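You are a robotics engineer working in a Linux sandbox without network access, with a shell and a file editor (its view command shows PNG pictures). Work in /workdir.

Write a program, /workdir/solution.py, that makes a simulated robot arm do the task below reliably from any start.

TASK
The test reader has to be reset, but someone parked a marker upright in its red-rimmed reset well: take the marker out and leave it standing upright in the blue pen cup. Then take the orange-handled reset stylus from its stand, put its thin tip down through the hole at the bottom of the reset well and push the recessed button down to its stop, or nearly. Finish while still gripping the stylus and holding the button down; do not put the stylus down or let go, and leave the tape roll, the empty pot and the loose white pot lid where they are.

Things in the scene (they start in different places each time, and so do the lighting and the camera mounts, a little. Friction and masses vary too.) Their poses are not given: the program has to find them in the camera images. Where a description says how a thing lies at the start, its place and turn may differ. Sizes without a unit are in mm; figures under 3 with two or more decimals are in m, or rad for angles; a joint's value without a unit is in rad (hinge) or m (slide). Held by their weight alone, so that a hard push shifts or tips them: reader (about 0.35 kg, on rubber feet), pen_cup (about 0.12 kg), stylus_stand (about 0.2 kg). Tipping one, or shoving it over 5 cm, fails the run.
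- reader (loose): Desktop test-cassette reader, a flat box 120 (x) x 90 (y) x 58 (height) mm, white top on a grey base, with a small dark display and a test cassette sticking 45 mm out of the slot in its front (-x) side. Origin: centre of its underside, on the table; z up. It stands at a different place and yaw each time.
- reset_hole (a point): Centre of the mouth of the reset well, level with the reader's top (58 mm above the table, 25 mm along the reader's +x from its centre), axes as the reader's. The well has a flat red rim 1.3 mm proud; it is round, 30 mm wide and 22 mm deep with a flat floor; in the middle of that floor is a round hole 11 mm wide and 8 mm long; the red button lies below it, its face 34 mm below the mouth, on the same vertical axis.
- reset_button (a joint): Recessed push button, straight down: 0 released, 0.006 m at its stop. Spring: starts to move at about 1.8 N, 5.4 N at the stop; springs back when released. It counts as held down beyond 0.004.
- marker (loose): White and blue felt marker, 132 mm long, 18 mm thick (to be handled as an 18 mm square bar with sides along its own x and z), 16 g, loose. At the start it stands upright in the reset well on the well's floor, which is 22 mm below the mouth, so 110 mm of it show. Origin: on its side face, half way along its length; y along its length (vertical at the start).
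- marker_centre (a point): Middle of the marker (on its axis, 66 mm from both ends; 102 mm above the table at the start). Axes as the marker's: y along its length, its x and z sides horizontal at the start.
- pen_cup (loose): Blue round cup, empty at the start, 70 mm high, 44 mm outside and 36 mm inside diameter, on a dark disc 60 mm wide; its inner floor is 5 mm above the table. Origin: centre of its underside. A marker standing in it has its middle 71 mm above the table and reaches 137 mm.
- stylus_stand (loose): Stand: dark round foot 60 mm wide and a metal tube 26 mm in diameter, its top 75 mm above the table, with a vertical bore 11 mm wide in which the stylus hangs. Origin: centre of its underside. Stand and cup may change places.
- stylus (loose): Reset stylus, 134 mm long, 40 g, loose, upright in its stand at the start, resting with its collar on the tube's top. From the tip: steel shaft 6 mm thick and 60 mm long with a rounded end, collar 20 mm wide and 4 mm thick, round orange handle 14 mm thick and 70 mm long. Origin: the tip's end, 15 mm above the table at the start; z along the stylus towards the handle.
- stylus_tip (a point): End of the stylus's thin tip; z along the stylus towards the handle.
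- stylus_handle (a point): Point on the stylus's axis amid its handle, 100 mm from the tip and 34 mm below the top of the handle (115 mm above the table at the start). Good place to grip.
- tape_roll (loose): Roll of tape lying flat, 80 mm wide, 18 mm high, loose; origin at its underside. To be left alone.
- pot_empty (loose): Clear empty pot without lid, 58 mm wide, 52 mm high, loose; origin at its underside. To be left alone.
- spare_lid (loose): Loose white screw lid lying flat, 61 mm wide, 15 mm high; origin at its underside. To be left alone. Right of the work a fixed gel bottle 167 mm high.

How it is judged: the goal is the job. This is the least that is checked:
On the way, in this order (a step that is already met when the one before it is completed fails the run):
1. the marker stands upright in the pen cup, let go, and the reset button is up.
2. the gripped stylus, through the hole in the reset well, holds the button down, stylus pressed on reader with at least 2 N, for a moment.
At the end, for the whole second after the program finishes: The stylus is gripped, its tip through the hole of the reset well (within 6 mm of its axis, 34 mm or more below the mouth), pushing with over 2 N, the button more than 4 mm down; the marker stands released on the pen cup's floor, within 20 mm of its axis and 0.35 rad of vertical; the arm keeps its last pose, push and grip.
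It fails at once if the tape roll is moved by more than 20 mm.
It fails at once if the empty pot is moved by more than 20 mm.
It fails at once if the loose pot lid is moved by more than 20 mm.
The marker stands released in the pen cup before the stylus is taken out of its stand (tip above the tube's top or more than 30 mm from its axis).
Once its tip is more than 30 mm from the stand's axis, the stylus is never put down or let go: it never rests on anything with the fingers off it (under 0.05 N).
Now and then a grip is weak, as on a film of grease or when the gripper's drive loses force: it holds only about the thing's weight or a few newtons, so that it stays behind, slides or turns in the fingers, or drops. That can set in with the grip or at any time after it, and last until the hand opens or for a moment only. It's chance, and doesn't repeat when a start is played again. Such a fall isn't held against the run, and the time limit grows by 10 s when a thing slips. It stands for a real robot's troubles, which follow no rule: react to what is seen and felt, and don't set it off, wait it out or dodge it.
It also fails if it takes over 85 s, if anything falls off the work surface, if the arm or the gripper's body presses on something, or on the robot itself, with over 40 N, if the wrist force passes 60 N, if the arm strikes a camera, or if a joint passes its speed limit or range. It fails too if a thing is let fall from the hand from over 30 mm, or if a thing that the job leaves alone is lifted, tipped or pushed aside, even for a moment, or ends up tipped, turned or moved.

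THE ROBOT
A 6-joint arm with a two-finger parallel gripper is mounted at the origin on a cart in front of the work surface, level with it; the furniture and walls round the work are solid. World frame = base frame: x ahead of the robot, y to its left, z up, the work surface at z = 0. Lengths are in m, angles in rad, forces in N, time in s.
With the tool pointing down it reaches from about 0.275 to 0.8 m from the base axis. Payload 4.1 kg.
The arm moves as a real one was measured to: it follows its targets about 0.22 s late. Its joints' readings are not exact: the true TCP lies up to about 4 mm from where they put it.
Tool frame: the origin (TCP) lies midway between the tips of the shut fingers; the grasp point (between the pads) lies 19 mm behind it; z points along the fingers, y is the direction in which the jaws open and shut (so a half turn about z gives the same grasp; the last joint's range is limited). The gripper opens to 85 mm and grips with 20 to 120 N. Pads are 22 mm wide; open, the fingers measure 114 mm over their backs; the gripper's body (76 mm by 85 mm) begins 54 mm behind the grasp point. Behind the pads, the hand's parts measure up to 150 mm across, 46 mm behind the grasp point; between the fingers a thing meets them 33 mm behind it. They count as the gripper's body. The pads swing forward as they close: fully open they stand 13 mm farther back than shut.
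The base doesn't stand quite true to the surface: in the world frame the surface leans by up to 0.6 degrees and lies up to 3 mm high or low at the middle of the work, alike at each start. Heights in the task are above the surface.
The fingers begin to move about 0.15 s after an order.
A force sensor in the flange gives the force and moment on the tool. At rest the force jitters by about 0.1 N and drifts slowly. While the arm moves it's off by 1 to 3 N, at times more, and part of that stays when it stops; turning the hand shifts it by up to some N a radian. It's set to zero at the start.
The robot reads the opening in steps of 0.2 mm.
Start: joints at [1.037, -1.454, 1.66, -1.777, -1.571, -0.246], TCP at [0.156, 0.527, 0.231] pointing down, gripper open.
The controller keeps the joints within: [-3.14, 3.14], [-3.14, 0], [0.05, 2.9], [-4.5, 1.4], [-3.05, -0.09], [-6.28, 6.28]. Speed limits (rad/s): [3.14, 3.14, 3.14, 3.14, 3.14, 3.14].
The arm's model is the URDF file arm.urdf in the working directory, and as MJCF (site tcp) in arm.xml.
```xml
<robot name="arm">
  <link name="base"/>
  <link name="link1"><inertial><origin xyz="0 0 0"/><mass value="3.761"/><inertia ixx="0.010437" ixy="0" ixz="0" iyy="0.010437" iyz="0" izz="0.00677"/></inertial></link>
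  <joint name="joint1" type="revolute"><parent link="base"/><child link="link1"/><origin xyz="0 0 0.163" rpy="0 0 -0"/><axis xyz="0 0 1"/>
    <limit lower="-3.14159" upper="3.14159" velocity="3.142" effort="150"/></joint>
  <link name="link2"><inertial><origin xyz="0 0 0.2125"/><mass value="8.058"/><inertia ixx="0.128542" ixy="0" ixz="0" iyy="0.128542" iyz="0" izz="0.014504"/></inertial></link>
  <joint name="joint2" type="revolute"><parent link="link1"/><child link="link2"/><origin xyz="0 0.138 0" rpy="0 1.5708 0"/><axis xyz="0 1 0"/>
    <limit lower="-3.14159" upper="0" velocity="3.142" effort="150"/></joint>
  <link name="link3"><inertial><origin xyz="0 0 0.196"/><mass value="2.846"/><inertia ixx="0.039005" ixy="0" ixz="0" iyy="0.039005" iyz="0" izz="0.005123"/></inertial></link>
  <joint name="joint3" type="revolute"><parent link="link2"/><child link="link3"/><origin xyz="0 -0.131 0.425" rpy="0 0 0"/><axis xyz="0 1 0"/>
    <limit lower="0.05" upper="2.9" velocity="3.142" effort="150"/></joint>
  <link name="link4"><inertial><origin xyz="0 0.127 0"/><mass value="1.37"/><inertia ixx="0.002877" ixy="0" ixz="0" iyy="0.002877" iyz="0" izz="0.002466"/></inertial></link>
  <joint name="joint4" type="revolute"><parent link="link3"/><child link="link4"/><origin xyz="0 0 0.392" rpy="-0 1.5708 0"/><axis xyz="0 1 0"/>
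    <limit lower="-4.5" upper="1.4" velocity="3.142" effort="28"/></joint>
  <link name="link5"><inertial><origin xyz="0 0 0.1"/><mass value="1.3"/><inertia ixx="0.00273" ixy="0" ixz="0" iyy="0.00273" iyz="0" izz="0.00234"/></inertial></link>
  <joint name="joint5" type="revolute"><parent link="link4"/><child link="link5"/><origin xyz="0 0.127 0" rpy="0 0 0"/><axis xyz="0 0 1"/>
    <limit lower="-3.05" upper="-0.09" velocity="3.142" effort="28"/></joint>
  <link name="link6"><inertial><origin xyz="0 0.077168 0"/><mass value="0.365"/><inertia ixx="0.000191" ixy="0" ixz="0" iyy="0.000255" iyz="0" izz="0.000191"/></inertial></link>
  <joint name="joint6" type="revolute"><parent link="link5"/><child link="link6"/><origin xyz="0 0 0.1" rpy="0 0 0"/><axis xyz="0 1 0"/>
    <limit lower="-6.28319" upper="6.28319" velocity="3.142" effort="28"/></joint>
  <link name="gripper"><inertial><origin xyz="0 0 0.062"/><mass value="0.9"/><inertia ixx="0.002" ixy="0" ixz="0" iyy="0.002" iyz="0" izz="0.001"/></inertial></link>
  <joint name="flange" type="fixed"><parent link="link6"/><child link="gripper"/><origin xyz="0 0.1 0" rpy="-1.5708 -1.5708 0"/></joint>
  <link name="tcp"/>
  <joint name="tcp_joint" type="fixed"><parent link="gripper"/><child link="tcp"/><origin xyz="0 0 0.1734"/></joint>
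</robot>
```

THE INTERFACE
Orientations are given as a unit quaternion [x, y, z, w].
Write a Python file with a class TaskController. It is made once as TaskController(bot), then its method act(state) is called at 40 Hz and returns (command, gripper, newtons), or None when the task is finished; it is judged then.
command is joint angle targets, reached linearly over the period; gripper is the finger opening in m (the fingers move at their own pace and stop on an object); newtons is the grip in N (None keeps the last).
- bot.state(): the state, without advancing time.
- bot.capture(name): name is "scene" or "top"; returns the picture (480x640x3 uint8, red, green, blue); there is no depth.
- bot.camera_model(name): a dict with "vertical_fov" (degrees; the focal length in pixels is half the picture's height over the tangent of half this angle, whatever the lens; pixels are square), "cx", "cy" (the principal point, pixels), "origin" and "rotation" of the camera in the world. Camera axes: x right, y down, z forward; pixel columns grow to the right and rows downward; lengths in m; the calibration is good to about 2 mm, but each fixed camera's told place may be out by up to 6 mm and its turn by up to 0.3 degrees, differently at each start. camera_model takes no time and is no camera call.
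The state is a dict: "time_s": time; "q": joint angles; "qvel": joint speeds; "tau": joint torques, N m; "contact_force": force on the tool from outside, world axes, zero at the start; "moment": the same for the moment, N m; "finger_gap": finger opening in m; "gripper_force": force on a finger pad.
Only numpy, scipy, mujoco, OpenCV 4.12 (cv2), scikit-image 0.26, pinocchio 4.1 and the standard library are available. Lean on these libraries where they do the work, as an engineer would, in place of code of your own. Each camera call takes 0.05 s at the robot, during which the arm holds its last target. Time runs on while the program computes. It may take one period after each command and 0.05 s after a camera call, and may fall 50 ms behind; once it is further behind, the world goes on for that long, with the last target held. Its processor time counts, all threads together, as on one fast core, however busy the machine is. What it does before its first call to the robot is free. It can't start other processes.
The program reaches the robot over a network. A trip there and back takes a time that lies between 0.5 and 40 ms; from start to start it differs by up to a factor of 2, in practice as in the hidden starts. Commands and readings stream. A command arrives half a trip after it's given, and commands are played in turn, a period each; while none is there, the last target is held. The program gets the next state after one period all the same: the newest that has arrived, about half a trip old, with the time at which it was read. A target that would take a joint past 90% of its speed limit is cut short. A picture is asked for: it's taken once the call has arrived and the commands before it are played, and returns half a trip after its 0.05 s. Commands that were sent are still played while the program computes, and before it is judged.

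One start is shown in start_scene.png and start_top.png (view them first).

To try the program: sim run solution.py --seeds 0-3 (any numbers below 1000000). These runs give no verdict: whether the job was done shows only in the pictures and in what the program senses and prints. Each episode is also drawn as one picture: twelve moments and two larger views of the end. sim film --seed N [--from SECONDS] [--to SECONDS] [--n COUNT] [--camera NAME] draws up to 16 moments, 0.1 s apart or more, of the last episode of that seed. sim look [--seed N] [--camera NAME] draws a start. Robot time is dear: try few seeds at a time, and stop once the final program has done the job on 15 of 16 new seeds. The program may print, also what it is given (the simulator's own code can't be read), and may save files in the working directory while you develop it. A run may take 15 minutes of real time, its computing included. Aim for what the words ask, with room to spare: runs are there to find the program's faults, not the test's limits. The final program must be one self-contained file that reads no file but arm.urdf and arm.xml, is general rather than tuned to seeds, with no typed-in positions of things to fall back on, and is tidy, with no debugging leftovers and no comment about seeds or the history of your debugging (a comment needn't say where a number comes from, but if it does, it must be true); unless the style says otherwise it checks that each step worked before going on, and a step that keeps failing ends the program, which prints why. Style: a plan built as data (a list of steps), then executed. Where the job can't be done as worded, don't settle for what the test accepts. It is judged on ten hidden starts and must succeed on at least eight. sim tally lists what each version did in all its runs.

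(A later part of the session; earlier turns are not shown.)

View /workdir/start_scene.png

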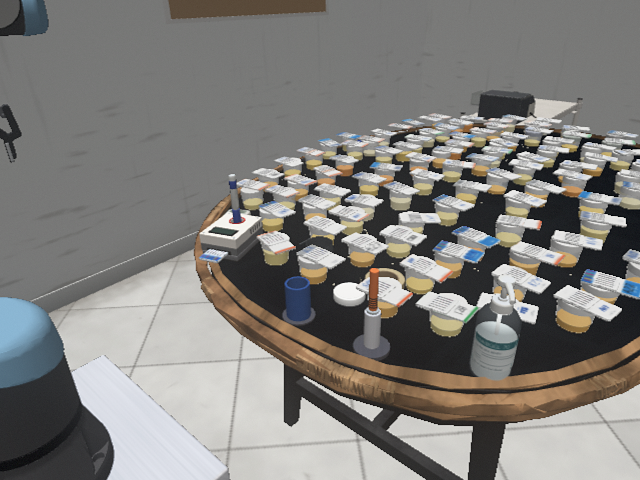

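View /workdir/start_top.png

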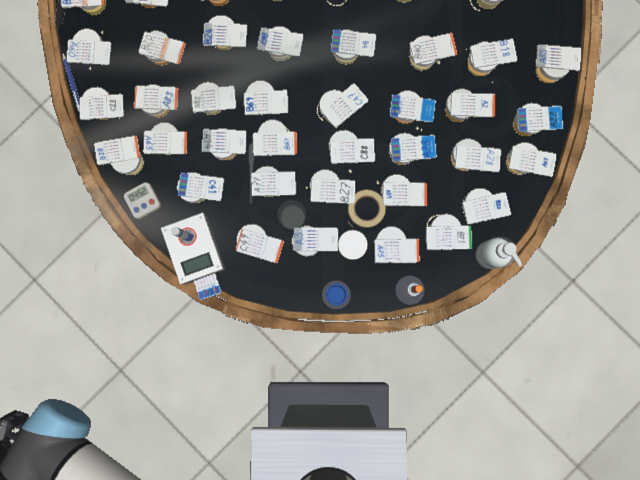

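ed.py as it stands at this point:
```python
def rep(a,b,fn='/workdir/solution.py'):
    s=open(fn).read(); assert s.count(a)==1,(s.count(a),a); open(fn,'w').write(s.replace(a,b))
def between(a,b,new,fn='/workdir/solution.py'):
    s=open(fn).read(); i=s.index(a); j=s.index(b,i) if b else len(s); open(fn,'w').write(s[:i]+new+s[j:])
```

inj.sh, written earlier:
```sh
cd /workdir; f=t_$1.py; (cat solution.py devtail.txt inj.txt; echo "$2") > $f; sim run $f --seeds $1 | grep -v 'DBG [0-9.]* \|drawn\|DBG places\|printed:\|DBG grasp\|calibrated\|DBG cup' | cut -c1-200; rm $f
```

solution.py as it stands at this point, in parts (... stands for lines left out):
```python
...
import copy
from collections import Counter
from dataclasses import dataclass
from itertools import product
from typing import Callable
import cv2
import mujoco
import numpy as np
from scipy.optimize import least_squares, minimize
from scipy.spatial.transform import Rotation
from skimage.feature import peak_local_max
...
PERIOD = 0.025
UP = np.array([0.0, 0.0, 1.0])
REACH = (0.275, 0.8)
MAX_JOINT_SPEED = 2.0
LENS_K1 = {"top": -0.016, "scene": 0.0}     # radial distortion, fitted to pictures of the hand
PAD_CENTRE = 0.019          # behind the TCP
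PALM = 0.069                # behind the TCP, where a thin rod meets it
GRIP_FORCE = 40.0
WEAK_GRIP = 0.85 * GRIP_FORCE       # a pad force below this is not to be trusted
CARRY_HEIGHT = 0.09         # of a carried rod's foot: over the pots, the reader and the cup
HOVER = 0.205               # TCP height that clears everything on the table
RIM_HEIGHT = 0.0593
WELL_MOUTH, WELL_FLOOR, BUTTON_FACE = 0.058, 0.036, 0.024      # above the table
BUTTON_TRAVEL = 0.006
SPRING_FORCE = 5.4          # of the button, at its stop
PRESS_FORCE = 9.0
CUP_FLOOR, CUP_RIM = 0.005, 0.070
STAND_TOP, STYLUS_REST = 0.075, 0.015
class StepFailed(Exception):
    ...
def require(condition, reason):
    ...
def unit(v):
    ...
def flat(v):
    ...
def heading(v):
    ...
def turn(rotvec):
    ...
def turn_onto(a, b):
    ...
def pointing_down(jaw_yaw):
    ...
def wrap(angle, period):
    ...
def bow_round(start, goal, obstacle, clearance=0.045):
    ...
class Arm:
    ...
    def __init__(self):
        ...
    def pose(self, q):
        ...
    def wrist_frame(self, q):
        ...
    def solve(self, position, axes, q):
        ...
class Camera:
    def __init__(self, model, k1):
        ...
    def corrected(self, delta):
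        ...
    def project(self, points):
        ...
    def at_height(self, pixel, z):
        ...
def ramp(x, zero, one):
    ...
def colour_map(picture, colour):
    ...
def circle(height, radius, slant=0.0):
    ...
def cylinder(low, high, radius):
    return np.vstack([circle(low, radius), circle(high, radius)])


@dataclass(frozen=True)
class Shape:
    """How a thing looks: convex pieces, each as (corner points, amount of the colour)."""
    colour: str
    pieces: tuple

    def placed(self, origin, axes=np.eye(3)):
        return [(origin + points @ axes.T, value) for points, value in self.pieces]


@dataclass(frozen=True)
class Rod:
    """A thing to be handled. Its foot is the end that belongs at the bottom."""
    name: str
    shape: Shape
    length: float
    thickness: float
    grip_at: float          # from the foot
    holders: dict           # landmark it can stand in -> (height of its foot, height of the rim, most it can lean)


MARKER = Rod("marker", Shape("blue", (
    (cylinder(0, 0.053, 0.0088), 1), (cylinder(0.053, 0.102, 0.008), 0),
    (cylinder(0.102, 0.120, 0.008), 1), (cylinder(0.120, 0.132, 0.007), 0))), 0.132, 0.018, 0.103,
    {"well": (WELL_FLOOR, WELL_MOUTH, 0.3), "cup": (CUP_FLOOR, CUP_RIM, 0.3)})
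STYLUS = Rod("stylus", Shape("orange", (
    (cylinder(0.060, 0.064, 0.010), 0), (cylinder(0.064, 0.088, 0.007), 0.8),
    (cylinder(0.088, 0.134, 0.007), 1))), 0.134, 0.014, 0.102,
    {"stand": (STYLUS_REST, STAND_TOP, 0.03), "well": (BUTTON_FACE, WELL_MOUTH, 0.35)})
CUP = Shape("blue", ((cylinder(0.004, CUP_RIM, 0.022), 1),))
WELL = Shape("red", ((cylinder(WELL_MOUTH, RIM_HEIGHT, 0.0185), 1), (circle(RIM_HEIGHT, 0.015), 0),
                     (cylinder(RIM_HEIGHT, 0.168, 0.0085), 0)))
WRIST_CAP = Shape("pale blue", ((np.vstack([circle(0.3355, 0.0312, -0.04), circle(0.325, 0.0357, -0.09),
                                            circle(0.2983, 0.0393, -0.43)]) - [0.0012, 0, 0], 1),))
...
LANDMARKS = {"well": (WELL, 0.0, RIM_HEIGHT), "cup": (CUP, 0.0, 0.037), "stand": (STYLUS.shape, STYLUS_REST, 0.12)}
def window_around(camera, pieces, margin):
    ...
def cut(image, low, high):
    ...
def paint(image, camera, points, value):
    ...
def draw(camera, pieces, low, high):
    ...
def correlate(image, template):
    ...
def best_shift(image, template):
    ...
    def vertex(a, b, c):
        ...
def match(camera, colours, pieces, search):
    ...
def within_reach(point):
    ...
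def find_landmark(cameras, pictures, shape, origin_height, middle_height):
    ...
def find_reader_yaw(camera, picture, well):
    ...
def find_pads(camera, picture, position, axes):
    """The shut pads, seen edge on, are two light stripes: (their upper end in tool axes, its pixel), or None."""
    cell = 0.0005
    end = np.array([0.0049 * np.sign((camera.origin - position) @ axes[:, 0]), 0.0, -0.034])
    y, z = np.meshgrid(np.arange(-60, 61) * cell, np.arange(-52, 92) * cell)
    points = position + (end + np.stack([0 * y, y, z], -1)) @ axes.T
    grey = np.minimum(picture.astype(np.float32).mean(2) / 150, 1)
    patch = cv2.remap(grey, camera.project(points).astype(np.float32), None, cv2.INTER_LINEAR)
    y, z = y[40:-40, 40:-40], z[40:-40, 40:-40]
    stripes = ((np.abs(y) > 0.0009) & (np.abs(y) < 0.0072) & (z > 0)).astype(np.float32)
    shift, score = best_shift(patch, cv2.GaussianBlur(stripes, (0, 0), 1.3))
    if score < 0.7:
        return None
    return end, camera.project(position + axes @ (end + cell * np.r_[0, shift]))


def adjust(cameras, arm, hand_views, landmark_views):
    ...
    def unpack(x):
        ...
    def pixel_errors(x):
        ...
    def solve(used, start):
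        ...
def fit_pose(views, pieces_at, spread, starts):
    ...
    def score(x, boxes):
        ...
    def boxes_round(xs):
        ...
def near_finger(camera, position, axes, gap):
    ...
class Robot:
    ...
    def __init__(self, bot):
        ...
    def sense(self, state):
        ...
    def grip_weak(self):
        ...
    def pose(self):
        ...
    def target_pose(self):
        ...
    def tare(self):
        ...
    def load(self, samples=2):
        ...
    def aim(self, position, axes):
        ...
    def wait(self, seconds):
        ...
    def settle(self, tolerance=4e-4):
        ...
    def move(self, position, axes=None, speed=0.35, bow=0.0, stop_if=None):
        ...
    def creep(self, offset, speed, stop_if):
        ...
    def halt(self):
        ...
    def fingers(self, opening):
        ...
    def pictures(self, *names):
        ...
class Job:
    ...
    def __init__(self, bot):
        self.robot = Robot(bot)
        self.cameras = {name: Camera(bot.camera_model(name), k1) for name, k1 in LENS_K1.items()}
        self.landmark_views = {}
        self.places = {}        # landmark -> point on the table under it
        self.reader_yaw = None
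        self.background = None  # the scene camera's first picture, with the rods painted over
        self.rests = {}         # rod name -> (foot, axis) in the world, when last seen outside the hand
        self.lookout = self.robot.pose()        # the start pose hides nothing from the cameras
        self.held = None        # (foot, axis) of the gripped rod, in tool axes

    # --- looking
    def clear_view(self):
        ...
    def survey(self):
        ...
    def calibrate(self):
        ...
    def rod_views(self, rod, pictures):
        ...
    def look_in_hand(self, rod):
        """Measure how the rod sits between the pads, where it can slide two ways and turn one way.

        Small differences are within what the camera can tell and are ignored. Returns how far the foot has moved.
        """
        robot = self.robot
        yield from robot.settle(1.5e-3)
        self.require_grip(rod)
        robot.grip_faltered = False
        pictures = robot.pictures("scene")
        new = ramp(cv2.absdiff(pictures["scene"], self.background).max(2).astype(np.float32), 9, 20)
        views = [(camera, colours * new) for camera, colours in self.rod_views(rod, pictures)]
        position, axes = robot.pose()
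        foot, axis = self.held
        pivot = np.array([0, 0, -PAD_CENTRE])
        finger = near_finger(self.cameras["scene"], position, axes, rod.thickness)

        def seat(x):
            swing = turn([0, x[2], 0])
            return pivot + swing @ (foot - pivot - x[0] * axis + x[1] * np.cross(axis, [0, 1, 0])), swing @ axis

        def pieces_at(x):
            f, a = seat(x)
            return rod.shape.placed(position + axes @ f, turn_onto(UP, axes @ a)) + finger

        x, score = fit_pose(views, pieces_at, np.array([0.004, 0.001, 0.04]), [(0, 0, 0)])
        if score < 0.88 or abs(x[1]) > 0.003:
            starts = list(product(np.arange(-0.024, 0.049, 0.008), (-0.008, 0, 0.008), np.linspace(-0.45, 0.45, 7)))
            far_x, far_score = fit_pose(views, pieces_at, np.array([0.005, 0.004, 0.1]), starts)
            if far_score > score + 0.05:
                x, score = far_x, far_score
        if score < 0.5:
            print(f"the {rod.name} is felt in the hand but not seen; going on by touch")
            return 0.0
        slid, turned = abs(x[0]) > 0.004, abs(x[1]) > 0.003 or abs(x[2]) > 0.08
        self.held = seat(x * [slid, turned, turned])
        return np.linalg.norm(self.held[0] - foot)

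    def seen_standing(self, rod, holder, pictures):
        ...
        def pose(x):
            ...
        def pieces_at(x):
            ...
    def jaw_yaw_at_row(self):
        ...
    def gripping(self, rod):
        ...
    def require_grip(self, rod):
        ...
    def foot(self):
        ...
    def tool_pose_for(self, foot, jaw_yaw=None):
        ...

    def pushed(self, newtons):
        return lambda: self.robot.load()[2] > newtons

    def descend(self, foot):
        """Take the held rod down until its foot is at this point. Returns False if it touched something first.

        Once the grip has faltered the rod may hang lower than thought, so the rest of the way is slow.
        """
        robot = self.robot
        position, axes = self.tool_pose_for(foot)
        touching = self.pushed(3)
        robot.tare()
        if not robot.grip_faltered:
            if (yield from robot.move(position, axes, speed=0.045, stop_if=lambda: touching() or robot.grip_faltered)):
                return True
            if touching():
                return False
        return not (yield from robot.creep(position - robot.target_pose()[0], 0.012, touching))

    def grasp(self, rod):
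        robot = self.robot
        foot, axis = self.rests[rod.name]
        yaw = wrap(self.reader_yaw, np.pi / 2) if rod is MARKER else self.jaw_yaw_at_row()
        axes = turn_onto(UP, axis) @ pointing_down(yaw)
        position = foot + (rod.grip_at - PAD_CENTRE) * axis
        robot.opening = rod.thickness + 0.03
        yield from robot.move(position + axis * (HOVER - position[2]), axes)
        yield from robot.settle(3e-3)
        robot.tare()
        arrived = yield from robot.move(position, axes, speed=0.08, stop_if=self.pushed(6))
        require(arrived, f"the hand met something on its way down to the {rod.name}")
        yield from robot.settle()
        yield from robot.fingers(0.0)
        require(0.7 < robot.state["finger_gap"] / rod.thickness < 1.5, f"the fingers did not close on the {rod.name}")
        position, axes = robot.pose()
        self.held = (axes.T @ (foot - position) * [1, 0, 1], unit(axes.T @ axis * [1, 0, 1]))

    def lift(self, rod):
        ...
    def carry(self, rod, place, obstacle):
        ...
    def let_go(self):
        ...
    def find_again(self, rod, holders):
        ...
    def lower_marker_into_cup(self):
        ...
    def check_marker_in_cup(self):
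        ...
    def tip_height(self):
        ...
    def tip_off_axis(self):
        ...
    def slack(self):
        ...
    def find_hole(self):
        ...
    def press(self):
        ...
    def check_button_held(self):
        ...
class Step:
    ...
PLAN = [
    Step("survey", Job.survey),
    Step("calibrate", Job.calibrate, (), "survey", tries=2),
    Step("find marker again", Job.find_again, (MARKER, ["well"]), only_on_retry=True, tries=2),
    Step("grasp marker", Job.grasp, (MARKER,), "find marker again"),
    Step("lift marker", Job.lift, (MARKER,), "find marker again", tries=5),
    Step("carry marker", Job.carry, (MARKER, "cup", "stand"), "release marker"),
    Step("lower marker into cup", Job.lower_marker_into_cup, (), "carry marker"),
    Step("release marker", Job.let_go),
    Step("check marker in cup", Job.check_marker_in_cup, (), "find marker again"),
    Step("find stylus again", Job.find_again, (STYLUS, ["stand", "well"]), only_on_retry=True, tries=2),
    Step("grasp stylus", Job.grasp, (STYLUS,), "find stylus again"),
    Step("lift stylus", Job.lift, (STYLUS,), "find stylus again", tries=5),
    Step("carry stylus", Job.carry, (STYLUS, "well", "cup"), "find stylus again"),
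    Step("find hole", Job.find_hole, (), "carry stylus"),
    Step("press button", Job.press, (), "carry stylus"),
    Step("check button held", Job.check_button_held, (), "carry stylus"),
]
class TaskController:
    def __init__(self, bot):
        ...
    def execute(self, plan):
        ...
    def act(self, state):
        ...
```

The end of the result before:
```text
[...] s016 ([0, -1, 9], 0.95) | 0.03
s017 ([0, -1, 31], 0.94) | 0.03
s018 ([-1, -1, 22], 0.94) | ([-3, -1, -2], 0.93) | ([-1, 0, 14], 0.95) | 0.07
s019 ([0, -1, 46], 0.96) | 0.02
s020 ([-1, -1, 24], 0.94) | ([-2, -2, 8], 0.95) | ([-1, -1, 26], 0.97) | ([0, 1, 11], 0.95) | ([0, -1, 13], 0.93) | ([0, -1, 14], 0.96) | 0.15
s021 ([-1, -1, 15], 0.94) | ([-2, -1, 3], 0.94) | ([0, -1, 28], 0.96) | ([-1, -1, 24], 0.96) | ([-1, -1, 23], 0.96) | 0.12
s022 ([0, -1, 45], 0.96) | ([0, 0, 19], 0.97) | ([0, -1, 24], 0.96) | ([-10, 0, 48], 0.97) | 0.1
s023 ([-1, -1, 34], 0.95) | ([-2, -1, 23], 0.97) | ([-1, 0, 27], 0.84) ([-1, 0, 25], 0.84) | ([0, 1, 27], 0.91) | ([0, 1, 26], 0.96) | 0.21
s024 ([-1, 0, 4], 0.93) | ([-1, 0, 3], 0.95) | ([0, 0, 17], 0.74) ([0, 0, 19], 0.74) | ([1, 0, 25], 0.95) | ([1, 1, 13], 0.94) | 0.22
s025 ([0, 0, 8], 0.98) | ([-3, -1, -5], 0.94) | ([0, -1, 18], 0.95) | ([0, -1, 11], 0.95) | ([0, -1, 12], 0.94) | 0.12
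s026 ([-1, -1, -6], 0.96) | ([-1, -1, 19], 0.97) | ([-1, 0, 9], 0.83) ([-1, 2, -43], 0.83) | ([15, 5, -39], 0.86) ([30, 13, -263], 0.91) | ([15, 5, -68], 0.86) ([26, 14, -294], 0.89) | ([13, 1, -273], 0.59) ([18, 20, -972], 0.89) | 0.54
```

```bash
cd /workdir; sed -i 's/(cylinder(0, 0.053, 0.0088), 1)/(cylinder(0.002, 0.053, 0.0088), 1)/' solution.py; (sh inj.sh 35 "_drop('stylus',1.2)" > o1 & sh inj.sh 36 "_drop('stylus',1.0)" > o2; wait); cat o1 o2
```

```text
seed 35: stopped at 33.90 s: the force at the wrist passed 60 N (33.9 s, 0.44 s of it while the program computed)
  peaks (forces smoothed over 0.04 s; joint_speed as a share of its limit): {'wrist_N': 61.43, 'joint_speed': 0.55}
    FIT [-1.  -1.2 -9.7] 0.97
    FIT [-1.2 -1.1 19.1] 0.98
    FIT [ 0.2  0.   0.  -2.5 -4.7] 0.97
    FIT [-0.8  0.2  6.5] 0.83
    FIT [ -0.9   2.2 -50.8] 0.83
    FIT [ 14.8   5.6 -52.1] 0.87
    FIT [  29.6   13.5 -270.3] 0.9
    FIT [ 13.2   1.7 -75.7] 0.92
    FIT [  3.2   1.9 -81.2] 0.92
    FIT [  2.    1.5 -43.2] 0.88
    32.0 s: 'find hole' failed: the tip is not in the well
    FIT [  2.7   1.5 -33.8] 0.93
    FIT [  1.9   1.2 -32.5] 0.87
    FIT [  -0.2    8.5 -185.6] 0.89
    33.8 s: 'find hole' failed: the tip is not in the well
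1 run
seed 36: ran (60.07 s, 0.36 s of it while the program computed)
  peaks (forces smoothed over 0.04 s; joint_speed as a share of its limit): {'wrist_N': 12.36, 'joint_speed': 0.47}
    12.8 s: 'lift marker' failed: the grip on the marker gave way
    FIT [-0.9  0.6  0.1  4.5 -9.6] 0.89
    FIT [-0.1 -0.6 10.9] 0.97
    FIT [-2.  -1.1  4.3] 0.96
    FIT [-0.1 -0.2  0.3 -0.8 -5.5] 0.97
    FIT [-0.5 -1.  11.4] 0.96
    35.6 s: 'carry stylus' failed: the stylus has slipped out of the hand
    FIT [  0.4   2.7   1.1 -30.8  32.1] 0.12
    FIT [   4.7   -3.6    0.6 -331.3  390.5] 0.88
    FIT [ 0.2  0.5 20.2] 0.94
    FIT [-0.3 -2.1 16.3] 0.94
    FIT [-8.9 -1.7 51.2] 0.95
    FIT [-1.4 -1.8 46.8] 0.95
    the tip is 41.4 mm below the mouth and pushes with 9.6 N
    done: the marker is in the cup and the button is held down
    LOG data/s027_9392.pkl
    WEAK at 12.46, 0.25 after grip [21.2  0.9  0.8  0.8  0.8  0.   0.   0. ] [17. 18. 18. 18. 18. 31. 48. 48.]
    WEAK at 35.33, 2.83 after grip [0. 0. 0. 0. 0. 0. 0. 0.] [15. 17.  1.  0.  6. 24. 43. 48.]
    WEAK at 44.41, 1.90 after grip [19.4  4.8  4.7  4.6  4.6  4.6  4.6  4.6] [13. 14. 14. 14. 14. 14. 14. 14.]
    WEAK ends 54.42
1 run
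```

```bash
cd /workdir; python3 - <<'E'
from ed import *
rep('''in tool axes

    # --- looking''','''in tool axes
        self.slipped = False    # it has been seen to move in this grip

    # --- looking''')
rep('''        self.held = seat(x * [slid''','''        self.slipped |= slid or turned
        self.held = seat(x * [slid''')
rep("        if not robot.grip_faltered:\n            if (yield","        if not (robot.grip_faltered or self.slipped):\n            if (yield")
rep("Once the grip has faltered the rod may hang lower than thought, so the rest of the way is slow.","Once the grip has faltered or slipped the rod may not be where it is thought to be, so the way is slow.")
rep('''unit(axes.T @ axis * [1, 0, 1]))
''','''unit(axes.T @ axis * [1, 0, 1]))
        self.slipped = False
''')
E
sim run solution.py --seeds 1000-1007 | grep -v 'printed:'
```

```text
seed 1000: ran (38.11 s, 0.24 s of it while the program computed)
  peaks (forces smoothed over 0.04 s; joint_speed as a share of its limit): {'wrist_N': 11.52, 'joint_speed': 0.43}
    calibrated from 10 views of the hand, misfit 0.69
    the tip is 38.8 mm below the mouth and pushes with 9.6 N
    done: the marker is in the cup and the button is held down
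seed 1001: ran (37.72 s, 0.28 s of it while the program computed)
  peaks (forces smoothed over 0.04 s; joint_speed as a share of its limit): {'wrist_N': 11.88, 'joint_speed': 0.44}
    calibrated from 10 views of the hand, misfit 0.88
    the tip is 39.7 mm below the mouth and pushes with 9.5 N
    done: the marker is in the cup and the button is held down
seed 1002: ran (37.13 s, 0.17 s of it while the program computed)
  peaks (forces smoothed over 0.04 s; joint_speed as a share of its limit): {'wrist_N': 12.08, 'joint_speed': 0.42}
    calibrated from 10 views of the hand, misfit 0.95
    the tip is 40.9 mm below the mouth and pushes with 9.6 N
    done: the marker is in the cup and the button is held down
seed 1003: ran (38.33 s, 0.17 s of it while the program computed)
  peaks (forces smoothed over 0.04 s; joint_speed as a share of its limit): {'wrist_N': 10.65, 'joint_speed': 0.51}
    calibrated from 10 views of the hand, misfit 0.89
    the tip is 40.1 mm below the mouth and pushes with 9.7 N
    done: the marker is in the cup and the button is held down
seed 1004: ran (37.46 s, 0.12 s of it while the program computed)
  peaks (forces smoothed over 0.04 s; joint_speed as a share of its limit): {'wrist_N': 11.15, 'joint_speed': 0.42}
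    calibrated from 10 views of the hand, misfit 0.90
    the tip is 40.6 mm below the mouth and pushes with 9.6 N
    done: the marker is in the cup and the button is held down
seed 1005: ran (37.78 s, 0.26 s of it while the program computed)
  peaks (forces smoothed over 0.04 s; joint_speed as a share of its limit): {'wrist_N': 11.18, 'joint_speed': 0.51}
    calibrated from 10 views of the hand, misfit 0.87
    the tip is 39.8 mm below the mouth and pushes with 9.7 N
    done: the marker is in the cup and the button is held down
seed 1006: ran (37.29 s, 0.22 s of it while the program computed)
  peaks (forces smoothed over 0.04 s; joint_speed as a share of its limit): {'wrist_N': 10.93, 'joint_speed': 0.41}
    calibrated from 10 views of the hand, misfit 0.94
    the tip is 39.4 mm below the mouth and pushes with 9.8 N
    done: the marker is in the cup and the button is held down
seed 1007: ran (45.66 s, 0.17 s of it while the program computed)
  peaks (forces smoothed over 0.04 s; joint_speed as a share of its limit): {'wrist_N': 11.53, 'joint_speed': 0.42}
    calibrated from 10 views of the hand, misfit 1.01
    12.7 s: 'lift marker' failed: the grip on the marker gave way
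    the tip is 39.9 mm below the mouth and pushes with 9.7 N
    done: the marker is in the cup and the button is held down
seed 1000 drawn, picture: /workdir/pics/film_105_1000.png
seed 1001 drawn, picture: /workdir/pics/film_105_1001.png
seed 1002 drawn, picture: /workdir/pics/film_105_1002.png
seed 1003 drawn, picture: /workdir/pics/film_105_1003.png
seed 1004 drawn, picture: /workdir/pics/film_105_1004.png
seed 1005 drawn, picture: /workdir/pics/film_105_1005.png
seed 1006 drawn, picture: /workdir/pics/film_105_1006.png
seed 1007 drawn, picture: /workdir/pics/film_105_1007.png
8 run
```

```bash
cd /workdir; sim run solution.py --seeds 1008-1015 | grep -v 'printed:\|drawn'; python3 - <<'E'
import cv2,glob,numpy as np
a=[]
for s in range(1000,1016):
    im=cv2.imread(glob.glob('pics/film_*_%d.png'%s)[0]); a.append(cv2.resize(im[790:1040,760:1110],None,fx=1.45,fy=1.45,interpolation=cv2.INTER_CUBIC))
cv2.imwrite('z.png',np.vstack([np.hstack(a[i:i+4]) for i in range(0,16,4)]))
E
sim tally | tail -25; grep -n -i 'dbg\|seed' solution.py; sed -n 1,60p solution.py
```

View /workdir/z.png

```text
seed 1008: ran (48.06 s, 0.23 s of it while the program computed)
  peaks (forces smoothed over 0.04 s; joint_speed as a share of its limit): {'wrist_N': 11.56, 'joint_speed': 0.65}
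    calibrated from 10 views of the hand, misfit 1.05
    25.3 s: 'lift stylus' failed: the grip on the stylus gave way
    the tip is 40.7 mm below the mouth and pushes with 9.8 N
    done: the marker is in the cup and the button is held down
seed 1009: ran (38.2 s, 0.3 s of it while the program computed)
  peaks (forces smoothed over 0.04 s; joint_speed as a share of its limit): {'wrist_N': 11.64, 'joint_speed': 0.41}
    calibrated from 10 views of the hand, misfit 0.80
    the tip is 40.4 mm below the mouth and pushes with 9.6 N
    done: the marker is in the cup and the button is held down
seed 1010: ran (45.98 s, 0.16 s of it while the program computed)
  peaks (forces smoothed over 0.04 s; joint_speed as a share of its limit): {'wrist_N': 11.41, 'joint_speed': 0.59}
    calibrated from 10 views of the hand, misfit 0.82
    25.3 s: 'lift stylus' failed: the grip on the stylus gave way
    the tip is 40.6 mm below the mouth and pushes with 9.7 N
    done: the marker is in the cup and the button is held down
seed 1011: ran (45.97 s, 0.23 s of it while the program computed)
  peaks (forces smoothed over 0.04 s; joint_speed as a share of its limit): {'wrist_N': 11.5, 'joint_speed': 0.51}
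    calibrated from 10 views of the hand, misfit 1.00
    26.0 s: 'lift stylus' failed: the grip on the stylus gave way
    the tip is 40.2 mm below the mouth and pushes with 9.5 N
    done: the marker is in the cup and the button is held down
seed 1012: ran (45.72 s, 0.23 s of it while the program computed)
  peaks (forces smoothed over 0.04 s; joint_speed as a share of its limit): {'wrist_N': 11.99, 'joint_speed': 0.58}
    calibrated from 10 views of the hand, misfit 0.92
    13.1 s: 'lift marker' failed: the grip on the marker gave way
    the tip is 40.9 mm below the mouth and pushes with 9.6 N
    done: the marker is in the cup and the button is held down
seed 1013: ran (38.61 s, 0.12 s of it while the program computed)
  peaks (forces smoothed over 0.04 s; joint_speed as a share of its limit): {'wrist_N': 11.44, 'joint_speed': 0.45}
    calibrated from 10 views of the hand, misfit 0.81
    the tip is 40.5 mm below the mouth and pushes with 9.6 N
    done: the marker is in the cup and the button is held down
seed 1014: ran (46.92 s, 0.28 s of it while the program computed)
  peaks (forces smoothed over 0.04 s; joint_speed as a share of its limit): {'wrist_N': 11.96, 'joint_speed': 0.64}
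    calibrated from 10 views of the hand, misfit 0.69
    25.0 s: 'lift stylus' failed: the grip on the stylus gave way
    the tip is 39.2 mm below the mouth and pushes with 9.7 N
    done: the marker is in the cup and the button is held down
seed 1015: ran (38.31 s, 0.25 s of it while the program computed)
  peaks (forces smoothed over 0.04 s; joint_speed as a share of its limit): {'wrist_N': 11.7, 'joint_speed': 0.45}
    calibrated from 10 views of the hand, misfit 1.08
    the tip is 39.3 mm below the mouth and pushes with 9.6 N
    done: the marker is in the cup and the button is held down
8 run
versions 1-15: 86 runs
version 16, t_28.py: 1 runs, on seeds 28; peak wrist force 2 N, highest fall 50 mm, largest shift of a thing to be left alone 0 mm
version 17, t_30.py: 1 runs, on seeds 30; peak wrist force 10 N, highest fall 47 mm, largest shift of a thing to be left alone 0 mm
version 18, t_31.py: 1 runs, on seeds 31; peak wrist force 6 N, highest fall 0 mm, largest shift of a thing to be left alone 0 mm
version 19, t_32.py: 1 runs, on seeds 32; peak wrist force 38 N, highest fall 0 mm, largest shift of a thing to be left alone 7 mm
version 20, t_28.py: 1 runs, on seeds 28; peak wrist force 9 N, highest fall 67 mm, largest shift of a thing to be left alone 0 mm
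version 21, t_33.py: 1 runs, on seeds 33; peak wrist force 9 N, highest fall 0 mm, largest shift of a thing to be left alone 0 mm
version 22, t_34.py: 1 runs, on seeds 34; peak wrist force 11 N, highest fall 0 mm, largest shift of a thing to be left alone 0 mm
version 23, t_32.py: 1 runs, on seeds 32; peak wrist force 11 N, highest fall 0 mm, largest shift of a thing to be left alone 0 mm
version 24, t_35.py: 1 runs, on seeds 35; peak wrist force 15 N, highest fall 12 mm, largest shift of a thing to be left alone 0 mm
version 25, t_35.py: 1 runs, on seeds 35; peak wrist force 61 N, highest fall 22 mm, largest shift of a thing to be left alone 0 mm
version 26, t_36.py: 1 runs, on seeds 36; peak wrist force 12 N, highest fall 41 mm, largest shift of a thing to be left alone 0 mm
version 27, solution.py as it stands: 16 runs, on seeds 1000-1015; peak wrist force 12 N, highest fall 0 mm, largest shift of a thing to be left alone 0 mm
"""Move the marker from the reset well to the pen cup, then hold the reset button down with the stylus.

The job is the list PLAN at the end of this file; TaskController executes it step by step.
Every step checks its own result, and the plan says where to take the job up again if it failed.

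The cameras' told poses are too coarse for the 11 mm hole, so the robot first shows them its own
hand and fits cameras, joint offsets and the places of the things together.
"""
import copy
from collections import Counter
from dataclasses import dataclass
from itertools import product
from typing import Callable

import cv2
import mujoco
import numpy as np
from scipy.optimize import least_squares, minimize
from scipy.spatial.transform import Rotation
from skimage.feature import peak_local_max

cv2.setNumThreads(1)

PERIOD = 0.025
UP = np.array([0.0, 0.0, 1.0])
REACH = (0.275, 0.8)
MAX_JOINT_SPEED = 2.0
LENS_K1 = {"top": -0.016, "scene": 0.0}     # radial distortion, fitted to pictures of the hand

PAD_CENTRE = 0.019          # behind the TCP
PALM = 0.069                # behind the TCP, where a thin rod meets it
GRIP_FORCE = 40.0
WEAK_GRIP = 0.85 * GRIP_FORCE       # a pad force below this is not to be trusted
CARRY_HEIGHT = 0.09         # of a carried rod's foot: over the pots, the reader and the cup
HOVER = 0.205               # TCP height that clears everything on the table

RIM_HEIGHT = 0.0593
WELL_MOUTH, WELL_FLOOR, BUTTON_FACE = 0.058, 0.036, 0.024      # above the table
BUTTON_TRAVEL = 0.006
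SPRING_FORCE = 5.4          # of the button, at its stop
PRESS_FORCE = 9.0
CUP_FLOOR, CUP_RIM = 0.005, 0.070
STAND_TOP, STYLUS_REST = 0.075, 0.015


class StepFailed(Exception):
    """A step's check did not pass."""


def require(condition, reason):
    if not condition:
        raise StepFailed(reason)


def unit(v):
    return v / np.linalg.norm(v)


def flat(v):
    return np.array([v[0], v[1], 0.0])
```

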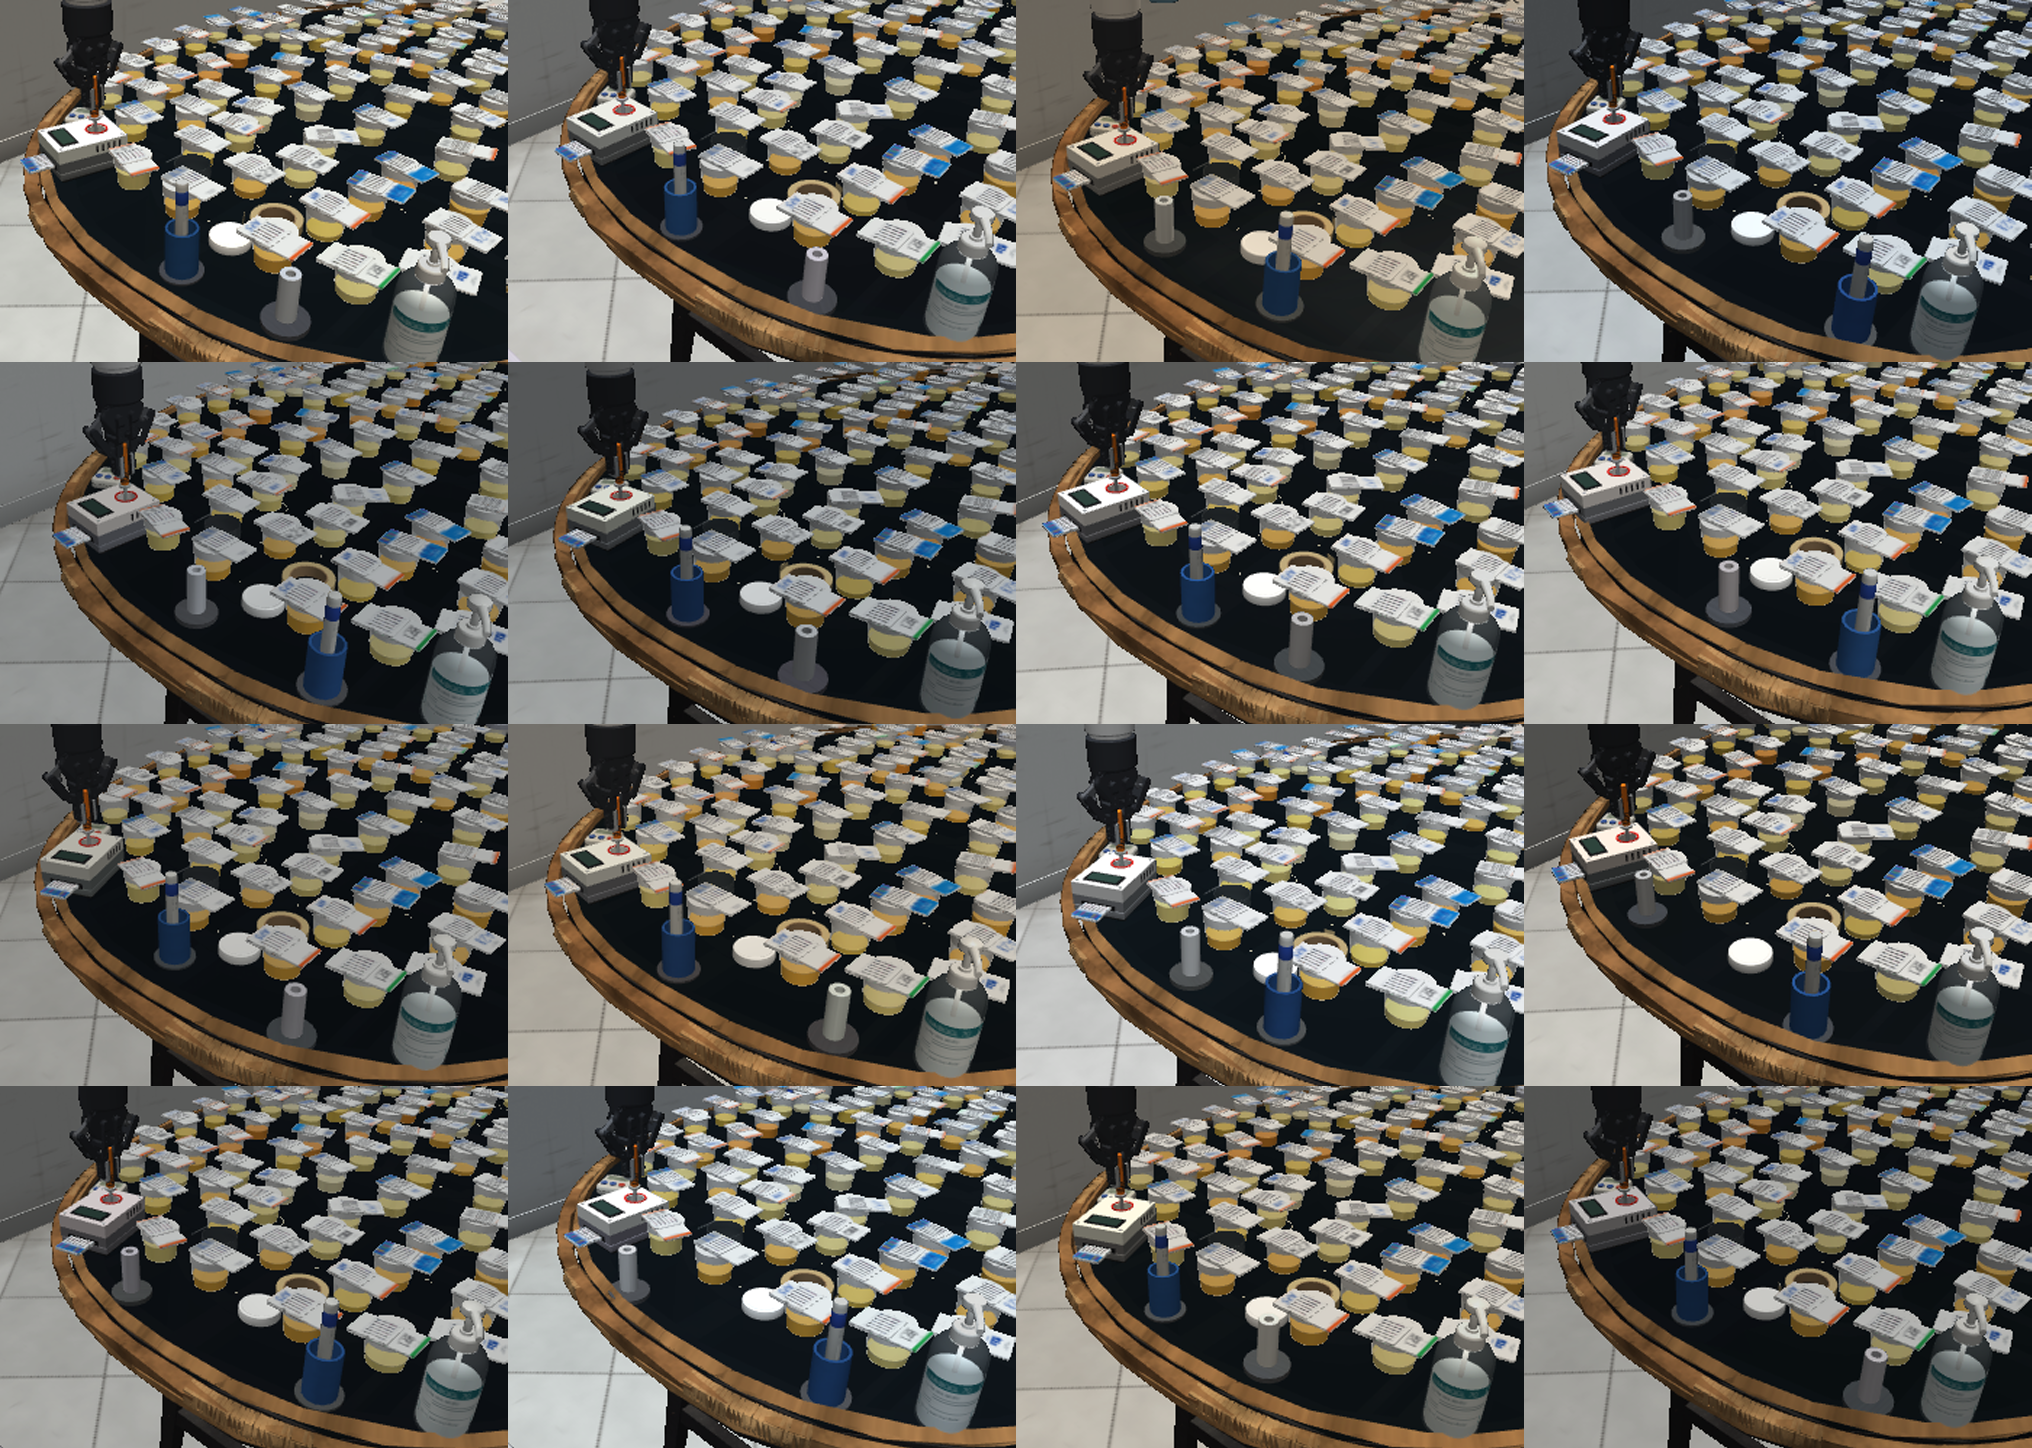

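```bash
cd /workdir; mkdir -p scratch; for f in *; do case $f in solution.py|arm.urdf|arm.xml|start_*.png|pics|scratch) ;; *) mv $f scratch/;; esac; done; ls; sim tally | tail -1
```

```text
arm.urdf
arm.xml
pics
scratch
solution.py
start_scene.png
start_top.png
version 27, solution.py as it stands: 16 runs, on seeds 1000-1015; peak wrist force 12 N, highest fall 0 mm, largest shift of a thing to be left alone 0 mm
```

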